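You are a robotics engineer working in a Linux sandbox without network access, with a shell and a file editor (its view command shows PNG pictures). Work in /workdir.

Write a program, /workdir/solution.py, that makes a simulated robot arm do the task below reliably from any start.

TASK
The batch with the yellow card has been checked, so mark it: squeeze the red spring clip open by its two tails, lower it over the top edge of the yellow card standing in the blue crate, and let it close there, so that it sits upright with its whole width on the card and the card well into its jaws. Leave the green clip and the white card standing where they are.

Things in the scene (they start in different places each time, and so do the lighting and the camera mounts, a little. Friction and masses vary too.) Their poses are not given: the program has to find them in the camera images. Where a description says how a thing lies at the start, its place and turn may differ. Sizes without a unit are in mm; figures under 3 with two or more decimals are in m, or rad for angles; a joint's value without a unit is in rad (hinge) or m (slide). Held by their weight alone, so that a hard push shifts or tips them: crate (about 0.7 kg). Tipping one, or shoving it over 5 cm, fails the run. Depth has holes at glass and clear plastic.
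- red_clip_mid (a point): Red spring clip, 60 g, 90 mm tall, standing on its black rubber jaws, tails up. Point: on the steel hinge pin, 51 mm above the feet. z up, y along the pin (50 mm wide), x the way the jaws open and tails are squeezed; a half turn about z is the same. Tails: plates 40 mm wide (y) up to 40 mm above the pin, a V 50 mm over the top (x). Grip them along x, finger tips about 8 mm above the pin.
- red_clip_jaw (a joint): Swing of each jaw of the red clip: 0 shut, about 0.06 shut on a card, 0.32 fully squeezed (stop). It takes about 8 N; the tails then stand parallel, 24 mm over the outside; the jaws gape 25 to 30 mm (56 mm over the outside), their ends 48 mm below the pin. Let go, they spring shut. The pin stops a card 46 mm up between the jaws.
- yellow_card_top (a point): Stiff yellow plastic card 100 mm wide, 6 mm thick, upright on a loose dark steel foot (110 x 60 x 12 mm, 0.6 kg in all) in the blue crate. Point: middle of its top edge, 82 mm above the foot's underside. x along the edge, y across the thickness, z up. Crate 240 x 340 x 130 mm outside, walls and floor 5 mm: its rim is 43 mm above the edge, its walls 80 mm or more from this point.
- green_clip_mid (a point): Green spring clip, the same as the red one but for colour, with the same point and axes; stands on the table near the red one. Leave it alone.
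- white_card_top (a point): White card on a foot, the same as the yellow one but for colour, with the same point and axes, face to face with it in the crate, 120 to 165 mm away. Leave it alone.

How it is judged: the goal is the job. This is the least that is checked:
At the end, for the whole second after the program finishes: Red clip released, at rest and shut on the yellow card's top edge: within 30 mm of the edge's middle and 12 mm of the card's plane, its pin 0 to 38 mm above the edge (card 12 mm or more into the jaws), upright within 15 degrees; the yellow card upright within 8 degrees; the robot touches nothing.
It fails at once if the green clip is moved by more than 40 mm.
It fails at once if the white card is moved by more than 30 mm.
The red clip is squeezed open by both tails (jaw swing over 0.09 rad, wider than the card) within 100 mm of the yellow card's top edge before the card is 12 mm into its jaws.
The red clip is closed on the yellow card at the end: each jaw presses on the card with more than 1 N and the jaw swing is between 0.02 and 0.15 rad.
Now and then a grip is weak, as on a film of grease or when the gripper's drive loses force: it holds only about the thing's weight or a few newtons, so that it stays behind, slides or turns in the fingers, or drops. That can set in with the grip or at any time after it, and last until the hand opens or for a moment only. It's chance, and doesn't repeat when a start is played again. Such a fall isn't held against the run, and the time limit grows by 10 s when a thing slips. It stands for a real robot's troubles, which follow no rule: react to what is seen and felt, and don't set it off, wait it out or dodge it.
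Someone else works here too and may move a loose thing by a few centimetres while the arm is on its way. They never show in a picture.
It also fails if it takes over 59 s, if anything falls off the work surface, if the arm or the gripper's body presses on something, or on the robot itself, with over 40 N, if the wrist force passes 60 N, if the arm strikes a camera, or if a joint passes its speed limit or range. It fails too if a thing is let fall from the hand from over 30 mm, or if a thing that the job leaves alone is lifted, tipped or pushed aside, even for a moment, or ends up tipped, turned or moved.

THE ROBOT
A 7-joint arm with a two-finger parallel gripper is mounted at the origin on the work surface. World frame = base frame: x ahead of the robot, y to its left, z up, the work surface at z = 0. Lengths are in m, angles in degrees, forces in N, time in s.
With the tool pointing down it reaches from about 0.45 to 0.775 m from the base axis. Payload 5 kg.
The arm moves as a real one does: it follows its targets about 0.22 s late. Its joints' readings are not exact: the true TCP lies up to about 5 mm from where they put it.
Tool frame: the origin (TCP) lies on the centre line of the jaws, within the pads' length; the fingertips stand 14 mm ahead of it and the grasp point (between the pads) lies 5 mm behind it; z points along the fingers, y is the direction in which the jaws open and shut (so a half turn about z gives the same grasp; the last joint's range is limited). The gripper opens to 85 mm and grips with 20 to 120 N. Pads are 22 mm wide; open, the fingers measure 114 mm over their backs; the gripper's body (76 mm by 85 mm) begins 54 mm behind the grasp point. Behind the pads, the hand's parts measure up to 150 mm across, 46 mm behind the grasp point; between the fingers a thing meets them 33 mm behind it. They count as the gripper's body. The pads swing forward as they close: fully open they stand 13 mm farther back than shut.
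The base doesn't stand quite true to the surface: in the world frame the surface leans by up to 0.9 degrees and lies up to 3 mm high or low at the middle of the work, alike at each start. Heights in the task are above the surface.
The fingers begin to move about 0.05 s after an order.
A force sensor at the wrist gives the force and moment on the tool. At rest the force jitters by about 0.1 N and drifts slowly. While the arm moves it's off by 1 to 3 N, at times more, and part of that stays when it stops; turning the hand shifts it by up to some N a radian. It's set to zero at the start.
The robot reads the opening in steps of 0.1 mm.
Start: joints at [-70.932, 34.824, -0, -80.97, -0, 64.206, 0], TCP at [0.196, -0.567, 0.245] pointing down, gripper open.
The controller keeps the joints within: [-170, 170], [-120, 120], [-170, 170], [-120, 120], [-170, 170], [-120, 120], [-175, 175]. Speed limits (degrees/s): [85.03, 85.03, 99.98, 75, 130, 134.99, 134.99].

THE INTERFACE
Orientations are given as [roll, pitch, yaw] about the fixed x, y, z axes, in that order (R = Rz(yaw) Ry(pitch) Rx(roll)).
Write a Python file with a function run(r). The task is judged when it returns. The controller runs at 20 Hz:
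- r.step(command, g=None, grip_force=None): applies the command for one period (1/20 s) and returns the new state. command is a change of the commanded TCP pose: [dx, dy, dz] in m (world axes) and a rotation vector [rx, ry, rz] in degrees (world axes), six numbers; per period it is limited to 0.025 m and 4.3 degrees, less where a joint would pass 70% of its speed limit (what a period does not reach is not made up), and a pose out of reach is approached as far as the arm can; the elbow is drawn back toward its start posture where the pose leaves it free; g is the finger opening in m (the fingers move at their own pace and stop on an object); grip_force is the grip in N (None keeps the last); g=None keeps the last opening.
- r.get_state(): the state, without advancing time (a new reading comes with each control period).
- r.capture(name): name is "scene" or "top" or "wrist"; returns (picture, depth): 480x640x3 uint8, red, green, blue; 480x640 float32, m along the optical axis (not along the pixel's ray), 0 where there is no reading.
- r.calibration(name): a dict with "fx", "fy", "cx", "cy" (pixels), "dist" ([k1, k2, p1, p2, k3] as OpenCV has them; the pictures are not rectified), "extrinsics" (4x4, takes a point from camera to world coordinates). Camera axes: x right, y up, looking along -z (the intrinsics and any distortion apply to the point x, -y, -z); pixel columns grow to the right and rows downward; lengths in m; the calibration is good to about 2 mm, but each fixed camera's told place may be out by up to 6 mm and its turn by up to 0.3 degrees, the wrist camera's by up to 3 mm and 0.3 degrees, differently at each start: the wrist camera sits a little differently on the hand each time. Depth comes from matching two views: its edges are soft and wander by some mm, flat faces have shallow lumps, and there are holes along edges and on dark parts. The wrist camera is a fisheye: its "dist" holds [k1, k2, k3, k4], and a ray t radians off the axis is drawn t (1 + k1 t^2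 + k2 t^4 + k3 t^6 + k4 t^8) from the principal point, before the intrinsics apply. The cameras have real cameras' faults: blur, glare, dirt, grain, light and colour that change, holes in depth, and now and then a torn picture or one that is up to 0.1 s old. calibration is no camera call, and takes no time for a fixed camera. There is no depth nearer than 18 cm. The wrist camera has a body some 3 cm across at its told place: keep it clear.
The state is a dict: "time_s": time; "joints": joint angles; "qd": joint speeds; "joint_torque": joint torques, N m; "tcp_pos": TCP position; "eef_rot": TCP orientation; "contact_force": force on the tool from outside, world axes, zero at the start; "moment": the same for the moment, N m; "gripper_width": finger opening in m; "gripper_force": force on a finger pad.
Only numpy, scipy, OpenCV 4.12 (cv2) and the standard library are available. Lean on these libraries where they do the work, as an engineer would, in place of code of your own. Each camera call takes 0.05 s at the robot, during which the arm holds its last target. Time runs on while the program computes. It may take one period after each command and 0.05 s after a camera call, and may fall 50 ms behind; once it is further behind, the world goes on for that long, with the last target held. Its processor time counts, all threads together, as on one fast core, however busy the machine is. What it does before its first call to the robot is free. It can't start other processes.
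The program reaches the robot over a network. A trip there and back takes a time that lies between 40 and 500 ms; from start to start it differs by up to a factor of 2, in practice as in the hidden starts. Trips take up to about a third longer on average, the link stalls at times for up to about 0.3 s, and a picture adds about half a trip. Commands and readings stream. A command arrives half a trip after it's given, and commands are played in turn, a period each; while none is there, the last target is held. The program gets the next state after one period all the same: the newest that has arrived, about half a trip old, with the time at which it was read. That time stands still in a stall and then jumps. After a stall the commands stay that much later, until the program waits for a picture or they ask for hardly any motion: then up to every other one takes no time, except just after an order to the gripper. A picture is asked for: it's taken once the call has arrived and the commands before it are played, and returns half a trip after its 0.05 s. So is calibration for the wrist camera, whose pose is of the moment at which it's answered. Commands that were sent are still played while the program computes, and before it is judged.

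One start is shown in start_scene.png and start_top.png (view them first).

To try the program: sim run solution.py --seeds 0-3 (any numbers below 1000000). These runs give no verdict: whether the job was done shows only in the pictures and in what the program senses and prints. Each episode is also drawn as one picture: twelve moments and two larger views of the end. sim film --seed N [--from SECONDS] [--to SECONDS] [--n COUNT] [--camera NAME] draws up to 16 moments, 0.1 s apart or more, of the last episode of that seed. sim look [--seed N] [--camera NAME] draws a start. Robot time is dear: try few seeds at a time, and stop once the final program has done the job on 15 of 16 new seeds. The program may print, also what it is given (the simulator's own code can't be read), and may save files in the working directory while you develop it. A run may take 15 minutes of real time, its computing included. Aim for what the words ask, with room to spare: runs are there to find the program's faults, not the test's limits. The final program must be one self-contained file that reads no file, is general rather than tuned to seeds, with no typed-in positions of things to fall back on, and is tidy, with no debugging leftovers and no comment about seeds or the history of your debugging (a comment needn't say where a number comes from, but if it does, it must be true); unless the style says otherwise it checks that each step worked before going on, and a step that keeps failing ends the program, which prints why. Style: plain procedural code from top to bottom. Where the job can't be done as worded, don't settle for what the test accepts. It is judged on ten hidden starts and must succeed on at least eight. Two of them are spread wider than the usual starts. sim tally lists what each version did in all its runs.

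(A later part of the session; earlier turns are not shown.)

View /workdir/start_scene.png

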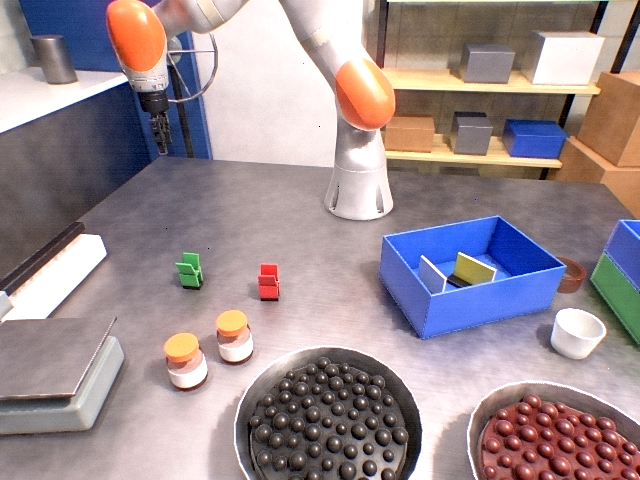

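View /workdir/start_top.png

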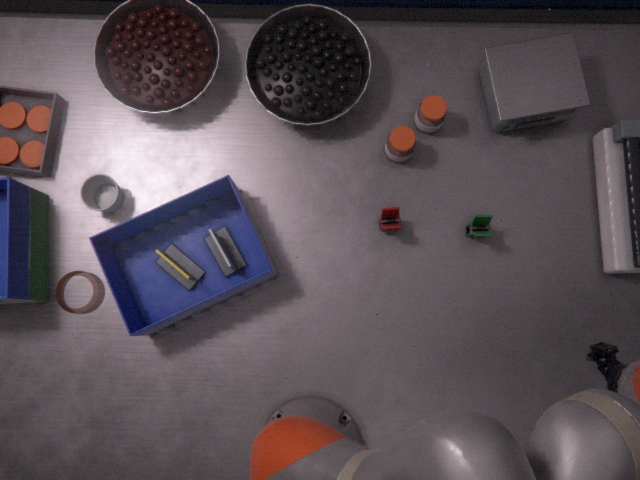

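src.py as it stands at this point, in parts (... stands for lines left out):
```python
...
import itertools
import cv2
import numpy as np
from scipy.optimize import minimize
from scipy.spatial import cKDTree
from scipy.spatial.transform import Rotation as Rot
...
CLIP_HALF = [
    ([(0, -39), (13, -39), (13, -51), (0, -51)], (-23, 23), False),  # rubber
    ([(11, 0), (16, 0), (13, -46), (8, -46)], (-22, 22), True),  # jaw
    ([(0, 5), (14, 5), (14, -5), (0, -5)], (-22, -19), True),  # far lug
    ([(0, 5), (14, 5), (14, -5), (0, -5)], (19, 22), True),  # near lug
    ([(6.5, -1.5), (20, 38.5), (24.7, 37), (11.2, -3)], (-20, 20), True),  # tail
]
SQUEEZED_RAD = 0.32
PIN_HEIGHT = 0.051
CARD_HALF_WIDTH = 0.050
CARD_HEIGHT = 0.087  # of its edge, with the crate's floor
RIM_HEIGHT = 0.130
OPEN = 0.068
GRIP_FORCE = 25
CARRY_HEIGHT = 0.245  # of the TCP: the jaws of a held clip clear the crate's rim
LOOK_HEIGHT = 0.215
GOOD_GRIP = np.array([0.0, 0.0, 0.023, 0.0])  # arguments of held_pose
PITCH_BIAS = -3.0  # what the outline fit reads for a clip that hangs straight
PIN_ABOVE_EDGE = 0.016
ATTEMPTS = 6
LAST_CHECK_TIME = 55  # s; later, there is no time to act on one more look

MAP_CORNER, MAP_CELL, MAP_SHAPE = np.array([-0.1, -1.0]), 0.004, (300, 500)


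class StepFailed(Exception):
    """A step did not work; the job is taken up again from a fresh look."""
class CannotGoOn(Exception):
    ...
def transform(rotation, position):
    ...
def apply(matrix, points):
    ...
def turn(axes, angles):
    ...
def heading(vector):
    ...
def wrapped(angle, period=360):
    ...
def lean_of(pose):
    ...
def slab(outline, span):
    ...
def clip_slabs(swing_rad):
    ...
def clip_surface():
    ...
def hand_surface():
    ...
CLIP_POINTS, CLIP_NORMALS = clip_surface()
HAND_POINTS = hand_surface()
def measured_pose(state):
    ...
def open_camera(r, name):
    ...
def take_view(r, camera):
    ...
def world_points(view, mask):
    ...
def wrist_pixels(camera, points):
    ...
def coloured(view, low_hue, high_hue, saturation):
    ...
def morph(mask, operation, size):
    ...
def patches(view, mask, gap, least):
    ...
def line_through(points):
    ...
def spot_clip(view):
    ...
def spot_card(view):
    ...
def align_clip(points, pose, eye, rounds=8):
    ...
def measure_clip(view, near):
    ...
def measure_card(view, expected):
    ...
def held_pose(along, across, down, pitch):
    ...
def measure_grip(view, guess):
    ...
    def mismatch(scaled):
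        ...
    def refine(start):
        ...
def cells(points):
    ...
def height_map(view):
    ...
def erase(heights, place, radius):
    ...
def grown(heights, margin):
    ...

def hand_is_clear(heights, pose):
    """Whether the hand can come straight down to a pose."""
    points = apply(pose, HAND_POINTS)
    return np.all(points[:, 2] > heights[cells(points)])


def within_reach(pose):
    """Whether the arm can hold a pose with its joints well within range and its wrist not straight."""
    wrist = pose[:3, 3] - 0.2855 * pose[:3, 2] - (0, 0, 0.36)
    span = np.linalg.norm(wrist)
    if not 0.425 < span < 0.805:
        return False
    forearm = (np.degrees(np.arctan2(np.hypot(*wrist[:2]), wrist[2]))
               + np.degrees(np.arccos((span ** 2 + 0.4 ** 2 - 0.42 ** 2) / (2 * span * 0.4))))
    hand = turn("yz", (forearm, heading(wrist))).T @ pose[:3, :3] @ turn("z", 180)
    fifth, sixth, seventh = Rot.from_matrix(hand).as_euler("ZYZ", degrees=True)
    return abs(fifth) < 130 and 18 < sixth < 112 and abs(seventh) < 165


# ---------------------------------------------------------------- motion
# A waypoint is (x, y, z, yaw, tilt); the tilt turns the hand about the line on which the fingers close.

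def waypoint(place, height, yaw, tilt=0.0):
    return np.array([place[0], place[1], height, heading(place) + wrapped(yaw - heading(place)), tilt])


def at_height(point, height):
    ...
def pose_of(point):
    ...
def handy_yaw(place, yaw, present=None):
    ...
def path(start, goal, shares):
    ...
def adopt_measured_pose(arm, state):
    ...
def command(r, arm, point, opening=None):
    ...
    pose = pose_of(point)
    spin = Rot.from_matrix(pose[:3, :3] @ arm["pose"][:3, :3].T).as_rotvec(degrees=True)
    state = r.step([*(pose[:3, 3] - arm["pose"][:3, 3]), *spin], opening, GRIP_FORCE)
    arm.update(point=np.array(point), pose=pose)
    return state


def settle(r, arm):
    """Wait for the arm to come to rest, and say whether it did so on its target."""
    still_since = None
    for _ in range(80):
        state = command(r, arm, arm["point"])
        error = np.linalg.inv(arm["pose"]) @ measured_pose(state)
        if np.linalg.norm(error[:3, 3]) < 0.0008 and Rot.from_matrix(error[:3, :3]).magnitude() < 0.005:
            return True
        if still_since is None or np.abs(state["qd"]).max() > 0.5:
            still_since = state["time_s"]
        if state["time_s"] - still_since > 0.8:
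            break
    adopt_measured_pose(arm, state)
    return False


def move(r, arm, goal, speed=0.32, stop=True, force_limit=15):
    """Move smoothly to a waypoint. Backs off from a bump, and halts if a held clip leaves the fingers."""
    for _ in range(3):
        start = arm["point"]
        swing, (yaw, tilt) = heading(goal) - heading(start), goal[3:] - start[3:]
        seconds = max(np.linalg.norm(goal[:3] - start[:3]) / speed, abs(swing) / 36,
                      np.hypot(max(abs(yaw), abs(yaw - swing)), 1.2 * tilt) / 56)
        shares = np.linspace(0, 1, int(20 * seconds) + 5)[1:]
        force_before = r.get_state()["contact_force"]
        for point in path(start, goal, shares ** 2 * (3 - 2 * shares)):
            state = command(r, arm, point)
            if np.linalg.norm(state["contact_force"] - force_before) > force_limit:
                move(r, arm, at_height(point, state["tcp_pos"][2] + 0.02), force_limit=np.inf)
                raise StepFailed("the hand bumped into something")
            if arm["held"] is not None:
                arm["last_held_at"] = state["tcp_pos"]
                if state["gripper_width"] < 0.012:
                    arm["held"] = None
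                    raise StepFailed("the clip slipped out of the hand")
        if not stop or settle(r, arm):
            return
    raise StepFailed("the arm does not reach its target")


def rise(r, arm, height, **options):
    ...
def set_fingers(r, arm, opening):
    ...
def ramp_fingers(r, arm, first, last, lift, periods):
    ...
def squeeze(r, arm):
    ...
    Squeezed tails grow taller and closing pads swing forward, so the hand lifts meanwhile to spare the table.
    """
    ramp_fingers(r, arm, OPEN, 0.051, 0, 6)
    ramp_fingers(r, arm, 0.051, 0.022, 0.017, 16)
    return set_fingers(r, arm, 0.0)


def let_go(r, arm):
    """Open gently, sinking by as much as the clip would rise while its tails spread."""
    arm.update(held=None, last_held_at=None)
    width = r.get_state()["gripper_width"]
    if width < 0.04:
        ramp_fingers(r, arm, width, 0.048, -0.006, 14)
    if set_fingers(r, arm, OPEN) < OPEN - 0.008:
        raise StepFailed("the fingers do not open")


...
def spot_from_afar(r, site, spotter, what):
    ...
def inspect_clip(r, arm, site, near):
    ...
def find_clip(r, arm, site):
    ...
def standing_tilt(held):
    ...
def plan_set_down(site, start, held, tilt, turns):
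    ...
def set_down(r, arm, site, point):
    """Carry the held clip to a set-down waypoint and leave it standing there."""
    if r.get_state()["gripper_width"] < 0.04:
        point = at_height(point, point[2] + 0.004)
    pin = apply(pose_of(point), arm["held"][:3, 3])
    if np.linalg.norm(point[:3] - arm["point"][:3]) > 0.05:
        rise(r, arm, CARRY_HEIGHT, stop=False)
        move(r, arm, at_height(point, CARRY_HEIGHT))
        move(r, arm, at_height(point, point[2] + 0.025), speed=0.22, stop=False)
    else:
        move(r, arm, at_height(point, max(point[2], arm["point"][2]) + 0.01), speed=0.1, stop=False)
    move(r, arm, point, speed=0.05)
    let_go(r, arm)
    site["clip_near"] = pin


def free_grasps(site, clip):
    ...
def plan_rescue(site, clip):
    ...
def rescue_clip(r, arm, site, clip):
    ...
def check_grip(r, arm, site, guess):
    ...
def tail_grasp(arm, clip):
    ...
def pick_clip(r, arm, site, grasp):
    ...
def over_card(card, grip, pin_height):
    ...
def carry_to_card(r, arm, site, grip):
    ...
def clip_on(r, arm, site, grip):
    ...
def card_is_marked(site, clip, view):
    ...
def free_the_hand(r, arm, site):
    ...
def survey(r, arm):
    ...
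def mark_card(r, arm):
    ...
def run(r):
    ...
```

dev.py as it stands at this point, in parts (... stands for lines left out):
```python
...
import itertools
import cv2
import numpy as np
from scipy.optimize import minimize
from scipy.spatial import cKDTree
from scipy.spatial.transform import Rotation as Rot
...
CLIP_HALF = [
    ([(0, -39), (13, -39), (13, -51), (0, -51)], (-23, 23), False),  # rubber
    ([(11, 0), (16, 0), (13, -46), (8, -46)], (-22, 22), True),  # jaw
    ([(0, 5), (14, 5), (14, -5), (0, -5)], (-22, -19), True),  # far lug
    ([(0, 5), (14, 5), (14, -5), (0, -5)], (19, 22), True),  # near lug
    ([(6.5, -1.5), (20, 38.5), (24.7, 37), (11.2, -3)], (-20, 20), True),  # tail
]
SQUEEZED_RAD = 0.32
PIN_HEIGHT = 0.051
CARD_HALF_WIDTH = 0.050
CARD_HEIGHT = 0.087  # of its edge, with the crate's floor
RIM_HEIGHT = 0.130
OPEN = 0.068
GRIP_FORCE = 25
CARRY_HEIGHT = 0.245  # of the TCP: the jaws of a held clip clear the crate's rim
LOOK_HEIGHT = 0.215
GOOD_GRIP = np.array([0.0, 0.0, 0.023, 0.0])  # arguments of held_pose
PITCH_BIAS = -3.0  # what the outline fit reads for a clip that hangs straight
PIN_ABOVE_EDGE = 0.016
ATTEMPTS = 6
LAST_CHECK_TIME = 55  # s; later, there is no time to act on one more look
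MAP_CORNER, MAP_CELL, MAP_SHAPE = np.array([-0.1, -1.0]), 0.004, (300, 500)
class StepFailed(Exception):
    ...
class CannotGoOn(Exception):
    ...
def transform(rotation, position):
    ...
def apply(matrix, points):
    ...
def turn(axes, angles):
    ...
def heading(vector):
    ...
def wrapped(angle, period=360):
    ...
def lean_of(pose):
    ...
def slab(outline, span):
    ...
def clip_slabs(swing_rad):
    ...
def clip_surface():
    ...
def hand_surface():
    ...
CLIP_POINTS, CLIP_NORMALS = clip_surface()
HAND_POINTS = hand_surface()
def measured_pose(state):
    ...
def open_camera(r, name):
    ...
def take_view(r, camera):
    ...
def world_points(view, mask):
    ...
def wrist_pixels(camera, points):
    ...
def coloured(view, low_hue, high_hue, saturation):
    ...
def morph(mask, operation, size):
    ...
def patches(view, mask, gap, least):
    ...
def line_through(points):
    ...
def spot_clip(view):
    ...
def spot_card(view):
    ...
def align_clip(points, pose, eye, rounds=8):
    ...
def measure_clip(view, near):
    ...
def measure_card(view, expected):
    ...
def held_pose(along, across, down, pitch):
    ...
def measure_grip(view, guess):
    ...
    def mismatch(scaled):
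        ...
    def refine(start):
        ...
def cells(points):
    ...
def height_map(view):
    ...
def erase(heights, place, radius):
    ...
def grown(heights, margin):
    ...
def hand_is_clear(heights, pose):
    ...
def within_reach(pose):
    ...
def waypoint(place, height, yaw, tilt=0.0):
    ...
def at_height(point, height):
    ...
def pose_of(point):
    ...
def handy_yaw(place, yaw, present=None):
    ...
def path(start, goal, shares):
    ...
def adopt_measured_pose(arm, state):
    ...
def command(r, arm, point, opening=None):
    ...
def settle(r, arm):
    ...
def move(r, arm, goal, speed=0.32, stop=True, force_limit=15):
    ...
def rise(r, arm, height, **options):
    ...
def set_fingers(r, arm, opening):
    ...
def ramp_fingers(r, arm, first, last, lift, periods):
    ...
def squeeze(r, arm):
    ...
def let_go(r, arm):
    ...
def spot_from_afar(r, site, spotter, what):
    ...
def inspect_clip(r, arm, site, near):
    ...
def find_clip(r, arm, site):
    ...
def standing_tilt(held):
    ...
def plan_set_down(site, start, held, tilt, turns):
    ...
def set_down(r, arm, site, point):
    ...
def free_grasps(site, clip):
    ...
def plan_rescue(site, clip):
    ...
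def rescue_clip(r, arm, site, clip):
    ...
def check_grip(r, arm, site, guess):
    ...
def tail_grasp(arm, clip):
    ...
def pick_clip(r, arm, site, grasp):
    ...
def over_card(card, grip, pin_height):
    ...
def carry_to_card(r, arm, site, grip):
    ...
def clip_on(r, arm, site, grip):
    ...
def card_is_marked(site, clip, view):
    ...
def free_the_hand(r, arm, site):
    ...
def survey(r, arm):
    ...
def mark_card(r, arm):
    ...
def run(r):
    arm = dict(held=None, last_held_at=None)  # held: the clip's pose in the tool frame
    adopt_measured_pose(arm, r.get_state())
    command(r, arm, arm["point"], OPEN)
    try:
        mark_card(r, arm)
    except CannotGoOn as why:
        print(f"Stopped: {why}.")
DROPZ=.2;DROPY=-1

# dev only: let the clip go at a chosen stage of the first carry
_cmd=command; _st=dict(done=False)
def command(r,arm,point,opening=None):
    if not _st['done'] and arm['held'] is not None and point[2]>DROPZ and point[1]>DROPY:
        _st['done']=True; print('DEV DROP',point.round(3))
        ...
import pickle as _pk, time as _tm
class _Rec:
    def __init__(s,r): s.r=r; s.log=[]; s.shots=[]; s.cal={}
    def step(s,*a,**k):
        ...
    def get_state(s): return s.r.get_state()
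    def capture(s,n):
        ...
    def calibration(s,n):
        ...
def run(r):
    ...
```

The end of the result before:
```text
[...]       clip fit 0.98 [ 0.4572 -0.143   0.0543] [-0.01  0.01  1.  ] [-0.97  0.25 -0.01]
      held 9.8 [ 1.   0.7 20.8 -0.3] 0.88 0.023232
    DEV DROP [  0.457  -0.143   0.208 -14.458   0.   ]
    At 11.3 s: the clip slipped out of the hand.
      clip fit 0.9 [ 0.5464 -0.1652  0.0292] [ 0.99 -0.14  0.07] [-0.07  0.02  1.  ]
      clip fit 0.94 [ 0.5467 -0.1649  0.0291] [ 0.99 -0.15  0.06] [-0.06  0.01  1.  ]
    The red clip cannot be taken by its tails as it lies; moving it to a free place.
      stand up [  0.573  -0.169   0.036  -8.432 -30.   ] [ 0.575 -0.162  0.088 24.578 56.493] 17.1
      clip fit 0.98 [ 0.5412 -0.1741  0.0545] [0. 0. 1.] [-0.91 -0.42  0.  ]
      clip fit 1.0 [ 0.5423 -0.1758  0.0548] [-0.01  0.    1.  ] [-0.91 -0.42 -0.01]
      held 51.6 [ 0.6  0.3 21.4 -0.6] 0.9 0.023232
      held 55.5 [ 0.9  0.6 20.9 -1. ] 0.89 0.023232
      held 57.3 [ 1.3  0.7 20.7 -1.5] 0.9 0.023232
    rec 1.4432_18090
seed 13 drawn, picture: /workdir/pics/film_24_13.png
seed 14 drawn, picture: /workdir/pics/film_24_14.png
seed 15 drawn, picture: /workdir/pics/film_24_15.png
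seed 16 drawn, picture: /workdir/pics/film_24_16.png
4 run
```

```bash
cd /workdir; cat > lg.py <<'E'
import pickle,glob,sys,numpy as np
np.set_printoptions(suppress=True,linewidth=200)
o=pickle.load(open(glob.glob('d/r_*%s*'%sys.argv[1])[0],'rb'));a,b,dt=map(float,sys.argv[2:5]);last=-9
for s,c,k in o['log']:
    if a<s['time_s']<b and (s['time_s']-last>=dt or np.linalg.norm(s['contact_force'])>12):
        last=s['time_s'];print('%.1f'%last,s['tcp_pos'].round(3),s['joints'].round().astype(int),round(s['gripper_width'],4),round(s['gripper_force']),s['contact_force'].round().astype(int))
E
python3 lg.py 1.4734_18090 11 48 .8; echo; python3 lg.py 1.4432_18090 16 50 .8
```

View /workdir/pics/film_24_16.png

```text
11.0 [ 0.501 -0.176  0.141] [-19  35  -1 -99   0  46  45] 0.0232 27 [ 0  1 -1]
11.8 [ 0.501 -0.175  0.239] [-19  27   0 -95   0  58  45] 0.0005 0 [ 0 -1  1]
12.6 [ 0.539 -0.113  0.245] [-14  29   3 -91  -2  60  40] 0.0 0 [1 0 0]
13.5 [ 0.525 -0.139  0.233] [-18  29   4 -93  -2  58  25] 0.068 0 [0 0 0]
15.0 [ 0.501 -0.175  0.215] [-23  29   5 -96  -3  55   2] 0.068 0 [1 0 0]
15.8 [ 0.43  -0.108  0.215] [ -20   19    7 -111   -3   50    2] 0.068 0 [-1  1  0]
17.2 [ 0.419 -0.1    0.215] [ -19   18    6 -113   -3   50    2] 0.068 0 [1 0 0]
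18.1 [ 0.419 -0.1    0.215] [ -20   18    8 -113   -3   50   -7] 0.068 0 [ 1 -1  1]
18.9 [ 0.419 -0.1    0.215] [ -26   18   15 -113   -6   50  -54] 0.068 0 [ 1 -1  0]
19.7 [ 0.419 -0.1    0.215] [ -32   19   21 -113   -9   50 -102] 0.068 0 [1 0 0]
20.5 [ 0.419 -0.1    0.214] [ -31   19   21 -113   -9   50 -108] 0.068 0 [2 0 1]
21.3 [ 0.419 -0.1    0.082] [ -24   34   13 -117  -14   31 -103] 0.068 0 [ 2  1 -2]
22.1 [ 0.419 -0.1    0.035] [ -21   40    9 -116  -13   25 -103] 0.068 0 [2 0 0]
22.9 [ 0.419 -0.1    0.028] [ -20   41    8 -116  -13   24 -104] 0.0547 0 [1 0 0]
23.8 [ 0.419 -0.1    0.041] [ -20   39    8 -116  -12   26 -105] 0.0485 26 [ 1  0 -1]
24.7 [ 0.421 -0.101  0.158] [ -23   24   11 -115   -7   41 -109] 0.0485 26 [ 1 -1 -1]
25.5 [ 0.424 -0.112  0.244] [ -29   19   10 -107    6   59 -119] 0.0485 26 [ 1 -1  0]
26.3 [ 0.447 -0.167  0.244] [ -55   37   13  -98   40   76 -135] 0.0485 26 [ 1 -1 -1]
27.2 [ 0.457 -0.204  0.245] [ -70   50   19  -99   55   81 -144] 0.0485 26 [ 1 -1 -1]
28.0 [ 0.457 -0.205  0.223] [ -71   53   22  -98   53   79 -144] 0.0485 26 [ 0 -1  1]
28.8 [ 0.457 -0.205  0.085] [ -71   71   21  -91   49   73 -152] 0.0485 26 [ 1 -1 -2]
29.7 [ 0.457 -0.205  0.062] [ -72   74   23  -89   47   71 -152] 0.0485 26 [ 1 -1 -2]
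30.6 [ 0.457 -0.205  0.063] [ -74   75   25  -89   45   70 -151] 0.068 0 [ 1 -1 -3]
31.4 [ 0.457 -0.205  0.213] [ -77   56   30  -99   48   73 -142] 0.068 0 [ 1 -1  0]
32.2 [ 0.463 -0.206  0.214] [ -73   31   28 -119   62   40 -129] 0.068 0 [ 0 -1  0]
33.0 [ 0.47  -0.211  0.214] [ -35   20    3 -115   28   31  -54] 0.068 0 [0 0 0]
33.9 [ 0.47  -0.211  0.215] [ -25   23   -4 -107   14   43  -25] 0.068 0 [0 0 0]
34.7 [ 0.47  -0.211  0.215] [ -26   23   -3 -107   13   43  -24] 0.068 0 [0 0 0]
35.5 [ 0.47  -0.211  0.215] [ -27   23   -2 -107   13   43  -24] 0.068 0 [0 0 0]
36.5 [ 0.47  -0.211  0.215] [ -28   23    0 -107   12   43  -23] 0.068 0 [0 0 0]
37.3 [ 0.47  -0.211  0.215] [ -29   23    1 -107   11   43  -23] 0.068 0 [0 0 0]
38.2 [ 0.46  -0.201  0.215] [ -22   25   -3 -102    5   53   -5] 0.068 0 [1 0 0]
39.0 [ 0.46  -0.2    0.215] [ -23   26   -2 -101    4   53   -4] 0.068 0 [ 1 -1  0]
39.8 [ 0.46  -0.2    0.215] [ -24   25   -1 -101    4   53   -4] 0.068 0 [1 0 0]
40.6 [ 0.46  -0.2    0.215] [ -24   25   -1 -101    4   53   -3] 0.068 0 [ 1 -1  0]
41.4 [ 0.46  -0.2    0.215] [ -25   25    0 -101    3   53   -3] 0.068 0 [1 0 0]
42.2 [ 0.46  -0.2    0.215] [ -23   25   -1 -101    1   53   -1] 0.068 0 [1 0 0]
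43.1 [ 0.46  -0.2    0.215] [ -23   25   -1 -101    0   53    0] 0.068 0 [1 0 1]
44.4 [ 0.457 -0.21   0.15 ] [ -24   31    0 -103    0   45   -3] 0.068 0 [1 0 0]
45.2 [ 0.457 -0.21   0.141] [ -24   32    0 -104    0   44   -3] 0.068 0 [0 0 0]
46.0 [ 0.457 -0.21   0.072] [ -25   40    0 -104    0   36   -3] 0.068 0 [ 1  0 -1]
46.9 [ 0.457 -0.21   0.068] [ -25   40    0 -104    0   35   -3] 0.0513 0 [1 0 0]
47.0 [ 0.457 -0.21   0.069] [ -25   40    0 -104    0   35   -3] 0.0461 11 [ 3  6 13]
47.8 [ 0.457 -0.21   0.084] [ -25   38    0 -104    0   37   -3] 0.0232 27 [ 0 -1  0]

16.0 [ 0.546 -0.165  0.215] [-17  33   1 -89   0  58   0] 0.068 0 [0 0 0]
17.1 [ 0.546 -0.165  0.215] [-17  33   0 -88   0  58   0] 0.068 0 [0 0 0]
17.9 [ 0.556 -0.167  0.215] [-17  41   1 -76  -1  73  -2] 0.068 0 [0 0 0]
18.8 [ 0.571 -0.168  0.215] [-15  55   0 -54  -3  97  -5] 0.068 0 [0 0 0]
19.6 [ 0.571 -0.168  0.215] [-15  55   0 -54  -3  97  -6] 0.068 0 [0 0 0]
20.4 [ 0.571 -0.168  0.215] [-15  55  -1 -54  -2  97  -6] 0.068 0 [0 0 0]
21.2 [ 0.571 -0.168  0.215] [-15  55  -1 -54  -2  97  -6] 0.068 0 [0 0 0]
22.1 [ 0.573 -0.169  0.215] [-14  58  -1 -49  -3 103  -7] 0.068 0 [0 0 0]
22.9 [ 0.574 -0.169  0.089] [-14  67  -1 -51  -2  92  -6] 0.068 0 [ 1  0 -2]
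23.7 [ 0.573 -0.169  0.037] [-14  72  -1 -50  -2  88  -6] 0.068 0 [0 0 0]
24.6 [ 0.573 -0.169  0.037] [-14  72  -1 -50  -2  88  -6] 0.0457 5 [ 0  0 -1]
25.4 [ 0.573 -0.169  0.051] [-14  70  -1 -50  -2  89  -6] 0.023 26 [ 0  0 -1]
26.2 [ 0.574 -0.169  0.055] [-14  66  -1 -58  -2  82  -7] 0.023 26 [ 1  0 -1]
27.0 [ 0.575 -0.165  0.073] [-26  45   9 -96  -1  30 -27] 0.023 26 [-3  0  5]
27.9 [ 0.573 -0.161  0.089] [ -70   59   49 -111   -6    2  -60] 0.023 26 [1 0 0]
28.2 [ 0.575 -0.162  0.088] [ -73   63   52 -111   -8    1  -62] 0.023 27 [-1  3 22]
28.3 [ 0.575 -0.162  0.087] [ -73   63   52 -111   -8    1  -62] 0.023 27 [ 0  6 30]
28.4 [ 0.575 -0.162  0.086] [ -73   63   52 -111   -8    1  -63] 0.023 27 [ 1  7 34]
28.4 [ 0.576 -0.162  0.086] [ -73   63   52 -111   -8    1  -63] 0.023 27 [ 2  8 38]
28.5 [ 0.576 -0.162  0.086] [ -73   63   52 -111   -8    1  -63] 0.023 27 [ 2  9 38]
28.5 [ 0.576 -0.162  0.086] [ -73   63   52 -111   -8    1  -63] 0.023 28 [ 3  8 39]
28.6 [ 0.576 -0.162  0.085] [ -73   63   52 -111   -8    1  -63] 0.023 28 [ 3  8 40]
28.6 [ 0.576 -0.162  0.085] [ -73   63   52 -111   -8    1  -63] 0.023 28 [ 3  8 41]
28.7 [ 0.576 -0.162  0.085] [ -73   63   52 -111   -8    1  -63] 0.023 28 [ 3  9 41]
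28.7 [ 0.576 -0.162  0.085] [ -73   63   52 -111   -8    1  -63] 0.023 28 [ 3  8 41]
28.8 [ 0.576 -0.162  0.085] [ -73   63   52 -111   -8    1  -63] 0.023 28 [ 3  8 41]
28.8 [ 0.576 -0.162  0.085] [ -73   63   52 -111   -8    1  -63] 0.023 28 [ 3  8 41]
28.9 [ 0.576 -0.162  0.085] [ -73   63   52 -111   -8    1  -63] 0.023 28 [ 3  8 41]
28.9 [ 0.576 -0.162  0.085] [ -73   63   52 -111   -8    1  -63] 0.023 28 [ 3  8 42]
29.0 [ 0.576 -0.162  0.085] [ -73   63   52 -111   -8    1  -63] 0.023 28 [ 3  8 42]
29.1 [ 0.576 -0.162  0.085] [ -73   63   52 -111   -8    1  -63] 0.023 28 [ 3  8 42]
29.1 [ 0.576 -0.162  0.085] [ -73   63   52 -111   -8    1  -63] 0.023 28 [ 3  8 41]
29.1 [ 0.576 -0.162  0.085] [ -73   63   52 -111   -8    1  -63] 0.023 28 [ 3  8 42]
29.2 [ 0.576 -0.162  0.085] [ -73   63   52 -111   -8    1  -63] 0.023 28 [ 3  8 42]
29.2 [ 0.576 -0.162  0.085] [ -73   63   52 -111   -8    1  -63] 0.023 28 [ 3  9 42]
29.3 [ 0.576 -0.162  0.085] [ -73   63   52 -111   -8    1  -63] 0.023 28 [ 3  9 42]
29.4 [ 0.576 -0.162  0.085] [ -73   63   52 -111   -8    1  -63] 0.023 28 [ 3  8 42]
29.4 [ 0.576 -0.162  0.085] [ -73   63   52 -111   -8    1  -63] 0.023 28 [ 3  8 42]
29.4 [ 0.576 -0.162  0.085] [ -73   63   52 -111   -8    1  -63] 0.023 28 [ 3  8 42]
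29.5 [ 0.576 -0.162  0.085] [ -73   63   52 -111   -8    1  -63] 0.023 28 [ 3  9 41]
29.5 [ 0.576 -0.162  0.085] [ -73   63   52 -111   -8    1  -63] 0.023 28 [ 3  8 41]
29.6 [ 0.576 -0.162  0.085] [ -73   63   52 -111   -8    1  -63] 0.023 28 [ 3  8 42]
29.6 [ 0.576 -0.162  0.085] [ -73   63   52 -111   -8    1  -63] 0.023 28 [ 3  8 42]
29.7 [ 0.576 -0.162  0.085] [ -73   63   52 -111   -8    1  -63] 0.023 28 [ 3  8 42]
29.7 [ 0.576 -0.162  0.085] [ -73   63   52 -111   -8    1  -63] 0.023 28 [ 3  8 42]
29.8 [ 0.576 -0.162  0.085] [ -73   63   52 -111   -8    1  -64] 0.023 28 [ 3  8 42]
29.8 [ 0.576 -0.162  0.085] [ -73   63   52 -111   -8    1  -64] 0.023 28 [ 3  8 42]
29.9 [ 0.576 -0.162  0.085] [ -73   63   52 -111   -8    1  -64] 0.023 28 [ 3  8 42]
29.9 [ 0.576 -0.162  0.085] [ -73   63   52 -111   -7    1  -64] 0.023 28 [ 3  9 42]
30.0 [ 0.576 -0.162  0.085] [ -73   63   52 -111   -7    1  -64] 0.023 28 [ 3  8 42]
30.1 [ 0.576 -0.162  0.085] [ -73   63   52 -111   -7    1  -64] 0.023 28 [ 3  8 42]
30.1 [ 0.576 -0.162  0.085] [ -73   63   52 -111   -7    1  -64] 0.023 28 [ 3  8 42]
30.1 [ 0.576 -0.162  0.085] [ -73   63   52 -111   -7    1  -64] 0.023 28 [ 2  9 42]
30.2 [ 0.576 -0.162  0.085] [ -73   63   52 -111   -7    1  -64] 0.023 28 [ 3  9 42]
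30.2 [ 0.576 -0.162  0.085] [ -73   63   52 -111   -7    1  -64] 0.023 28 [ 3  8 42]
30.3 [ 0.576 -0.162  0.085] [ -73   63   52 -111   -7    1  -64] 0.023 28 [ 3  8 42]
30.4 [ 0.576 -0.162  0.085] [ -73   63   52 -111   -7    1  -64] 0.023 28 [ 3  8 42]
30.4 [ 0.576 -0.162  0.085] [ -73   63   52 -111   -7    1  -64] 0.023 28 [ 3  8 42]
30.4 [ 0.576 -0.162  0.085] [ -73   63   52 -111   -7    1  -64] 0.023 28 [ 3  8 42]
30.5 [ 0.576 -0.162  0.085] [ -73   63   52 -111   -7    1  -64] 0.023 28 [ 3  8 42]
30.5 [ 0.576 -0.162  0.085] [ -73   63   52 -111   -7    1  -64] 0.023 28 [ 3  8 42]
30.5 [ 0.576 -0.162  0.085] [ -73   63   52 -111   -7    1  -64] 0.023 28 [ 3  9 42]
30.6 [ 0.576 -0.162  0.085] [ -73   63   52 -111   -7    1  -64] 0.023 28 [ 3  8 42]
30.7 [ 0.576 -0.162  0.085] [ -73   63   52 -111   -7    1  -64] 0.023 28 [ 3  8 42]
30.7 [ 0.576 -0.162  0.085] [ -73   63   52 -111   -7    1  -64] 0.023 28 [ 3  8 42]
30.8 [ 0.576 -0.162  0.085] [ -73   63   52 -111   -7    1  -64] 0.023 28 [ 3  8 42]
30.9 [ 0.576 -0.162  0.085] [ -73   63   52 -111   -7    1  -64] 0.023 28 [ 3  8 42]
30.9 [ 0.576 -0.162  0.085] [ -73   63   52 -111   -7    1  -64] 0.023 28 [ 3  8 42]
30.9 [ 0.576 -0.162  0.085] [ -73   63   52 -111   -7    1  -64] 0.023 28 [ 3  8 42]
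31.0 [ 0.576 -0.162  0.085] [ -73   63   52 -111   -7    1  -64] 0.023 28 [ 3  8 42]
31.0 [ 0.576 -0.162  0.085] [ -73   63   52 -111   -7    1  -64] 0.023 28 [ 3  8 41]
31.0 [ 0.576 -0.162  0.085] [ -73   63   52 -111   -7    1  -64] 0.023 28 [ 3  8 41]
31.1 [ 0.576 -0.162  0.085] [ -73   63   52 -111   -7    1  -64] 0.023 28 [ 3  8 42]
31.1 [ 0.576 -0.162  0.085] [ -73   63   52 -111   -7    1  -64] 0.023 28 [ 3  8 42]
31.2 [ 0.576 -0.162  0.085] [ -73   63   52 -111   -7    1  -64] 0.023 28 [ 3  8 42]
31.2 [ 0.576 -0.162  0.085] [ -73   63   52 -111   -7    1  -64] 0.023 28 [ 3  8 41]
31.3 [ 0.576 -0.162  0.085] [ -73   63   52 -111   -7    1  -65] 0.023 28 [ 3  8 42]
31.4 [ 0.576 -0.162  0.085] [ -73   63   52 -111   -7    1  -65] 0.023 28 [ 3  8 42]
31.4 [ 0.576 -0.162  0.085] [ -73   63   52 -111   -6    1  -65] 0.023 28 [ 3  8 42]
31.5 [ 0.576 -0.162  0.085] [ -73   63   52 -111   -6    1  -65] 0.023 28 [ 3  8 42]
31.5 [ 0.576 -0.162  0.085] [ -73   63   52 -111   -6    1  -65] 0.023 28 [ 3  8 42]
31.6 [ 0.576 -0.162  0.085] [ -73   63   52 -111   -6    1  -65] 0.023 28 [ 3  8 42]
31.6 [ 0.576 -0.162  0.085] [ -73   63   52 -111   -6    1  -65] 0.023 28 [ 3  8 42]
31.7 [ 0.576 -0.162  0.085] [ -73   63   52 -111   -6    1  -65] 0.023 28 [ 3  8 42]
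31.7 [ 0.576 -0.162  0.085] [ -73   63   52 -111   -6    1  -65] 0.023 28 [ 3  8 42]
31.8 [ 0.576 -0.162  0.085] [ -73   63   52 -111   -6    1  -65] 0.023 28 [ 3  8 42]
31.9 [ 0.576 -0.162  0.085] [ -73   63   52 -111   -6    1  -65] 0.023 28 [ 3  8 42]
31.9 [ 0.576 -0.162  0.085] [ -73   63   52 -111   -6    1  -65] 0.023 28 [ 3  8 42]
31.9 [ 0.576 -0.162  0.085] [ -73   63   52 -111   -6    1  -65] 0.023 28 [ 3  8 42]
32.0 [ 0.576 -0.162  0.085] [ -73   63   52 -111   -6    1  -65] 0.023 28 [ 3  8 42]
32.0 [ 0.576 -0.162  0.085] [ -73   63   52 -111   -6    1  -65] 0.023 28 [ 3  8 42]
32.1 [ 0.576 -0.162  0.085] [ -73   63   52 -111   -6    1  -65] 0.023 28 [ 3  8 42]
32.1 [ 0.576 -0.162  0.085] [ -73   63   52 -111   -6    1  -65] 0.023 28 [ 3  8 42]
32.2 [ 0.576 -0.162  0.085] [ -73   63   52 -111   -6    1  -65] 0.023 28 [ 3  8 42]
32.2 [ 0.576 -0.162  0.085] [ -73   63   52 -112   -6    0  -65] 0.023 28 [ 2  9 39]
32.3 [ 0.576 -0.161  0.085] [ -73   63   52 -112   -6    0  -65] 0.023 27 [ 1 11 34]
32.3 [ 0.575 -0.161  0.085] [ -73   64   53 -112   -7    0  -66] 0.023 27 [ 2  0 23]
32.4 [ 0.575 -0.162  0.085] [ -74   65   53 -112   -7   -1  -67] 0.023 27 [ 1 -2 18]
32.4 [ 0.575 -0.162  0.086] [ -76   67   54 -112   -9   -1  -68] 0.023 27 [ 0 -3 12]
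33.2 [ 0.574 -0.163  0.09 ] [ -82   75   59 -112  -14    0  -72] 0.023 27 [0 0 0]
34.1 [ 0.574 -0.163  0.09 ] [ -82   75   59 -112  -14    0  -72] 0.023 27 [0 0 0]
34.9 [ 0.575 -0.162  0.092] [ -82   75   59 -112  -13    0  -73] 0.0247 7 [0 1 0]
35.7 [ 0.575 -0.162  0.086] [ -82   75   59 -112  -13    0  -74] 0.0658 0 [0 1 1]
36.5 [ 0.576 -0.163  0.139] [ -83   69   62 -114   -9    2  -72] 0.068 0 [0 1 0]
37.4 [ 0.575 -0.16   0.209] [ -72   41   54 -114    4    8  -55] 0.068 0 [1 1 0]
38.2 [ 0.578 -0.159  0.209] [-30  30  14 -99   1  36 -15] 0.068 0 [0 0 0]
39.0 [ 0.579 -0.159  0.21 ] [-24  32   9 -93   1  46  -9] 0.068 0 [0 0 0]
39.9 [ 0.579 -0.159  0.21 ] [-23  32   7 -93   2  46  -9] 0.068 0 [0 1 0]
40.7 [ 0.579 -0.159  0.21 ] [-22  32   6 -93   2  46 -10] 0.068 0 [0 0 0]
41.5 [ 0.579 -0.159  0.21 ] [-22  32   6 -93   3  46 -11] 0.068 0 [0 0 0]
42.3 [ 0.579 -0.159  0.21 ] [-21  32   5 -93   4  46 -11] 0.068 0 [0 0 0]
43.2 [ 0.58  -0.16   0.215] [-16  37   0 -83   0  60  -1] 0.068 0 [0 0 0]
44.0 [ 0.58  -0.16   0.215] [-16  37   0 -82   0  61   0] 0.068 0 [0 0 0]
44.9 [ 0.58  -0.16   0.215] [-15  37   0 -82   0  61   0] 0.068 0 [0 0 0]
45.7 [ 0.58  -0.16   0.215] [-15  37   0 -82   0  61   0] 0.068 0 [0 0 0]
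46.6 [ 0.547 -0.172  0.16 ] [-22  38   7 -90  -5  52 -32] 0.068 0 [0 0 1]
47.6 [ 0.541 -0.174  0.15 ] [-22  38   6 -91  -5  51 -39] 0.068 0 [1 1 0]
48.4 [ 0.542 -0.176  0.142] [-22  39   5 -91  -4  50 -39] 0.068 0 [1 0 1]
49.3 [ 0.542 -0.176  0.071] [-20  46   3 -92  -4  42 -40] 0.068 0 [0 1 0]
```

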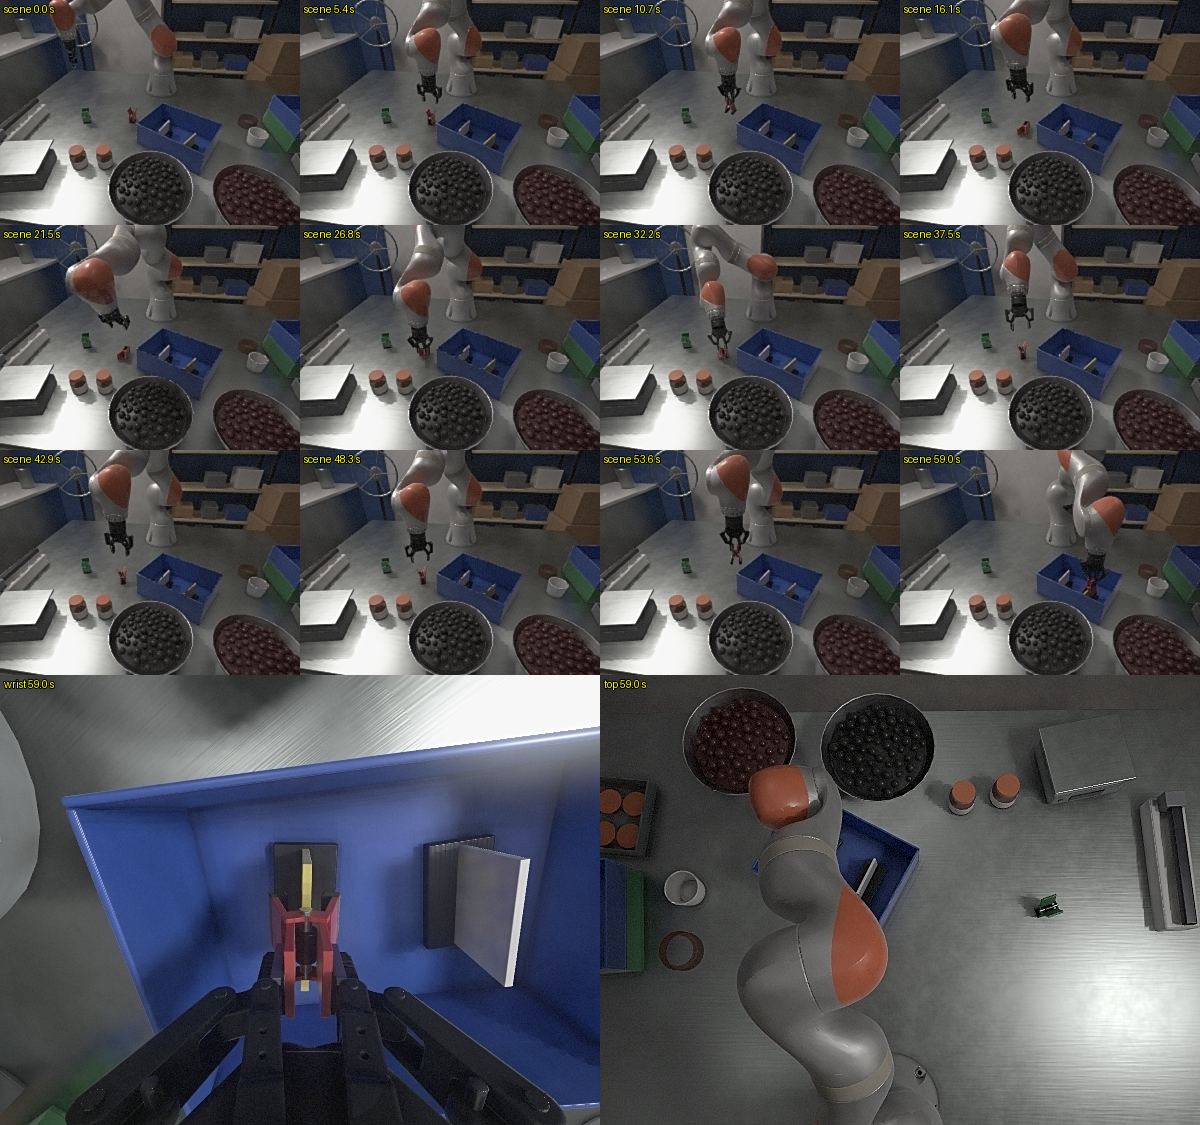

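```bash
cd /workdir; python3 - <<'E'
s=open('src.py').read()
a=s.index("def within_reach");b=s.index("# ---------------------------------------------------------------- motion")
s=s[:a]+'''def joints_for(pose):
    """Joints 1, 2, 4, 5, 6 and 7 that give a pose with joint 3 at zero."""
    upper_arm, forearm = 0.42, 0.40
    wrist = pose[:3, 3] - 0.2855 * pose[:3, 2] - (0, 0, 0.36)
    span = min(np.linalg.norm(wrist), upper_arm + forearm - 1e-6)
    slope = np.degrees(np.arctan2(np.hypot(*wrist[:2]), wrist[2]))
    at_shoulder, at_wrist = (np.degrees(np.arccos((span ** 2 + a ** 2 - b ** 2) / (2 * span * a)))
                             for a, b in ((upper_arm, forearm), (forearm, upper_arm)))
    hand = turn("yz", (slope + at_wrist, heading(wrist))).T @ pose[:3, :3] @ turn("z", 180)
    return np.array([heading(wrist), slope - at_shoulder, -at_shoulder - at_wrist,
                     *Rot.from_matrix(hand).as_euler("ZYZ", degrees=True)])


def within_reach(pose):
    """Whether the arm can hold a pose with its joints well within range and its elbow and wrist not straight."""
    _, _, elbow, fifth, sixth, seventh = joints_for(pose)
    return -117.5 < elbow < -25 and abs(fifth) < 130 and 18 < sixth < 112 and abs(seventh) < 165


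'''+s[b:]
a=s.index("def settle");b=s.index("        force_before")
s=s[:a]+'''def settle(r, arm):
    """Wait for the hand to come to rest, and say whether it did so on its target."""
    def same(one, other):
        change = np.linalg.inv(one) @ other
        return np.linalg.norm(change[:3, 3]) < 0.0008 and Rot.from_matrix(change[:3, :3]).magnitude() < 0.005

    resting = r.get_state()
    for _ in range(80):
        state = command(r, arm, arm["point"])
        if same(arm["pose"], measured_pose(state)):
            return True
        if not same(measured_pose(resting), measured_pose(state)):
            resting = state
        if state["time_s"] - resting["time_s"] > 0.9:
            break
    adopt_measured_pose(arm, state)
    return False


def eased(count):
    shares = np.linspace(0, 1, count + 1)
    return shares ** 2 * (3 - 2 * shares)


def duration(start, goal, speed):
    """Seconds that an eased move needs for the controller to follow every step of it."""
    joints = np.array([joints_for(pose_of(point)) for point in path(start, goal, eased(10))])
    for_joints = 10 * np.max(abs(wrapped(np.diff(joints, axis=0))) / JOINT_SPEEDS)
    return max(np.linalg.norm(goal[:3] - start[:3]) / speed, np.hypot(*(goal - start)[3:]) / 56, min(for_joints, 4))


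def move(r, arm, goal, speed=0.32, stop=True, force_limit=15):
    """Move smoothly to a waypoint. Backs off from a bump, and halts if a held clip leaves the fingers."""
    for _ in range(3):
        points = path(arm["point"], goal, eased(int(20 * duration(arm["point"], goal, speed)) + 4)[1:])
'''+s[b:]
s=s.replace("        for point in path(start, goal, shares ** 2 * (3 - 2 * shares)):","        for point in points:")
s=s.replace("ATTEMPTS = 6\n","JOINT_SPEEDS = 0.64 * np.array([85, 85, 75, 130, 135, 135])  # degrees/s; the controller caps them at 70%\nATTEMPTS = 6\n")
s=s.replace('''    if np.linalg.norm(point[:3] - arm["point"][:3]) > 0.05:''','''    if np.linalg.norm(point[:3] - arm["point"][:3]) > 0.05 or np.abs(point - arm["point"])[3:].max() > 20:''')
s=s.replace('''        move(r, arm, at_height(point, point[2] + 0.025), speed=0.22, stop=False)''','''        move(r, arm, at_height(point, point[2] + 0.02), speed=0.25)''')
s=s.replace('''    let_go(r, arm)
    site["clip_near"] = pin''','''    let_go(r, arm)
    site["clip_near"] = pin
    if abs(point[4]) > 20:
        rise(r, arm, CARRY_HEIGHT, stop=False)''')
open('src.py','w').write(s)
E
(cat src.py; echo "DROPZ=.2;DROPY=-1"; cat drop.py rec.py) > dev.py; sim run dev.py --seeds 16-16 | grep -v "card fit"
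cat > drop2.py <<'E'

# dev only: let the clip go when it hangs over the card
_cg=check_grip; _st=dict(n=0)
def check_grip(r,arm,site,guess):
    _st['n']+=1
    if _st['n']==DROPN:
        print('DEV DROP',arm['point'].round(3))
        for i in range(6): command(r,arm,arm['point'],0.06)
        for i in range(14): command(r,arm,arm['point'],0.0)
    return _cg(r,arm,site,guess)
E
(cat src.py; echo "DROPN=2"; cat drop2.py rec.py) > dev.py; sim run dev.py --seeds 17-19 | grep -v "card fit"
```

```text
seed 16: ran (31.66 s, 0.4 s of it while the program computed)
  peaks (forces smoothed over 0.04 s; joint_speed as a share of its limit): {'wrist_N': 11.02, 'joint_speed': 0.47}; upsets: ['red_clip was moved 20 mm at 2.3 s']
  printed:
      clip fit 0.98 [ 0.4573 -0.1426  0.0545] [-0.01 -0.    1.  ] [-0.97  0.24 -0.01]
      clip fit 0.98 [ 0.4572 -0.1429  0.0544] [-0.01  0.    1.  ] [-0.97  0.25 -0.01]
      held 9.6 [ 1.   0.7 20.9 -0.3] 0.88 0.023232
    DEV DROP [  0.457  -0.143   0.208 -14.352   0.   ]
    At 11.1 s: the clip slipped out of the hand.
      clip fit 0.98 [ 0.4583 -0.1448  0.0543] [-0.    0.01  1.  ] [-0.97  0.23 -0.  ]
      clip fit 0.98 [ 0.4583 -0.1447  0.0543] [-0.01  0.01  1.  ] [-0.97  0.24 -0.01]
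      held 19.6 [ 0.8  0.7 21.  -0.2] 0.88 0.023232
      held 22.9 [ 0.8  0.7 21.2 -0.5] 0.89 0.023232
      held 24.5 [ 0.8  0.7 21.2 -0.5] 0.9 0.023232
      clip fit 0.95 [0.644  0.1811 0.1087] [0.01 0.   1.  ] [-0.81  0.59  0.  ]
    The clip's pin is -1 mm along, -0 mm across and 20 mm above the middle of the card's edge; the clip leans 0 degrees.
    Done: the red clip sits on the yellow card.
    rec 1.4432_18214
seed 16 drawn, picture: /workdir/pics/film_25_16.png
1 run
seed 17: ran (21.59 s, 0.7 s of it while the program computed)
  peaks (forces smoothed over 0.04 s; joint_speed as a share of its limit): {'wrist_N': 9.44, 'joint_speed': 0.49}
  printed:
      clip fit 0.98 [ 0.5464 -0.0834  0.0539] [-0.01  0.01  1.  ] [-0.62  0.79 -0.01]
      clip fit 1.0 [ 0.5456 -0.0839  0.0539] [-0.01  0.01  1.  ] [-0.62  0.78 -0.01]
      held 9.8 [ 1.3  0.7 20.4  1.6] 0.88 0.023232
    DEV DROP [5.4900e-01 7.5000e-02 2.4500e-01 9.5423e+01 0.0000e+00]
    At 15.4 s: the clip is not in the hand.
      clip fit 0.97 [0.4647 0.1549 0.0253] [-0.99  0.08  0.12] [-0.08 -1.   -0.01]
      clip fit 0.95 [0.4624 0.1559 0.0263] [-0.98  0.15  0.13] [-0.15 -0.99 -0.  ]
    The red clip cannot be taken by its tails as it lies; moving it to a free place.
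    Stopped: the red clip lies where the hand has no room to take it.
    rec 1.4730_18272
seed 18: ran (22.73 s, 0.8 s of it while the program computed)
  peaks (forces smoothed over 0.04 s; joint_speed as a share of its limit): {'wrist_N': 9.55, 'joint_speed': 0.57}; upsets: ['red_clip was moved 35 mm at 3.1 s']
  printed:
      clip fit 0.98 [ 0.5684 -0.088   0.0537] [-0.01 -0.    1.  ] [-0.22 -0.98 -0.01]
      clip fit 1.0 [ 0.5722 -0.0901  0.0539] [-0.   -0.01  1.  ] [-0.22 -0.97 -0.01]
      held 11.4 [-0.9  1.1 22.9 -1.3] 0.81 0.023232
    DEV DROP [  0.44    0.122   0.245 -38.237   0.   ]
    At 17.0 s: the clip is not in the hand.
      clip fit 0.99 [0.4051 0.0521 0.0337] [-0.82 -0.55 -0.16] [-0.14 -0.08  0.99]
      clip fit 0.99 [0.4045 0.0536 0.0337] [-0.87 -0.46 -0.17] [-0.15 -0.09  0.99]
    The red clip cannot be taken by its tails as it lies; moving it to a free place.
    Stopped: the red clip lies where the hand has no room to take it.
    rec 1.4627_18278
seed 19: stopped at 59.00 s: out of time (59.0 s, 2.8 s of it while the program computed)
  peaks (forces smoothed over 0.04 s; joint_speed as a share of its limit): {'wrist_N': 8.53, 'joint_speed': 0.59}
  printed:
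    At 4.8 s: the wrist camera gives no steady fit of the red clip.
      clip fit 0.97 [ 0.4133 -0.446   0.0551] [-0.01  0.01  1.  ] [-0.99 -0.13 -0.01]
      clip fit 0.99 [ 0.4127 -0.4466  0.0553] [-0.01  0.    1.  ] [-0.99 -0.14 -0.01]
      held 17.6 [-0.5 -0.5 22.3 -0.1] 0.86 0.023232
    DEV DROP [ 0.503  0.219  0.245 -8.263  0.   ]
    At 22.7 s: the clip is not in the hand.
      clip fit 0.57 [0.5118 0.3019 0.043 ] [0.11 0.56 0.82] [-0.97  0.23 -0.02]
      clip fit 0.55 [0.5118 0.3024 0.0414] [0.09 0.51 0.86] [-0.98  0.22 -0.02]
      clip fit 0.55 [0.5108 0.3026 0.0419] [0.12 0.51 0.85] [-0.96  0.26 -0.03]
      clip fit 0.55 [0.5111 0.3024 0.0417] [0.12 0.52 0.85] [-0.97  0.26 -0.02]
      clip fit 0.59 [0.5106 0.3028 0.0421] [0.14 0.51 0.85] [-0.96  0.28 -0.01]
    At 30.6 s: the wrist camera gives no steady fit of the red clip.
      clip fit 0.56 [0.5129 0.3022 0.0419] [0.07 0.52 0.85] [-0.98  0.19 -0.03]
      clip fit 0.57 [0.5106 0.3032 0.0421] [0.15 0.5  0.85] [-0.96  0.29 -0.  ]
      clip fit 0.57 [0.5115 0.3024 0.0416] [0.13 0.5  0.85] [-0.97  0.26 -0.  ]
      clip fit 0.55 [0.5112 0.3024 0.0418] [0.13 0.51 0.85] [-0.97  0.25 -0.  ]
      clip fit 0.57 [0.5123 0.3022 0.042 ] [0.11 0.52 0.85] [-0.97  0.24 -0.02]
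      clip fit 0.56 [0.5112 0.3027 0.0418] [0.16 0.5  0.85] [-0.96  0.29  0.01]
    At 47.8 s: the wrist camera gives no steady fit of the red clip.
    rec 1.4679_18352
seed 17 drawn, picture: /workdir/pics/film_28_17.png
seed 18 drawn, picture: /workdir/pics/film_28_18.png
seed 19 drawn, picture: /workdir/pics/film_28_19.png
3 run
```

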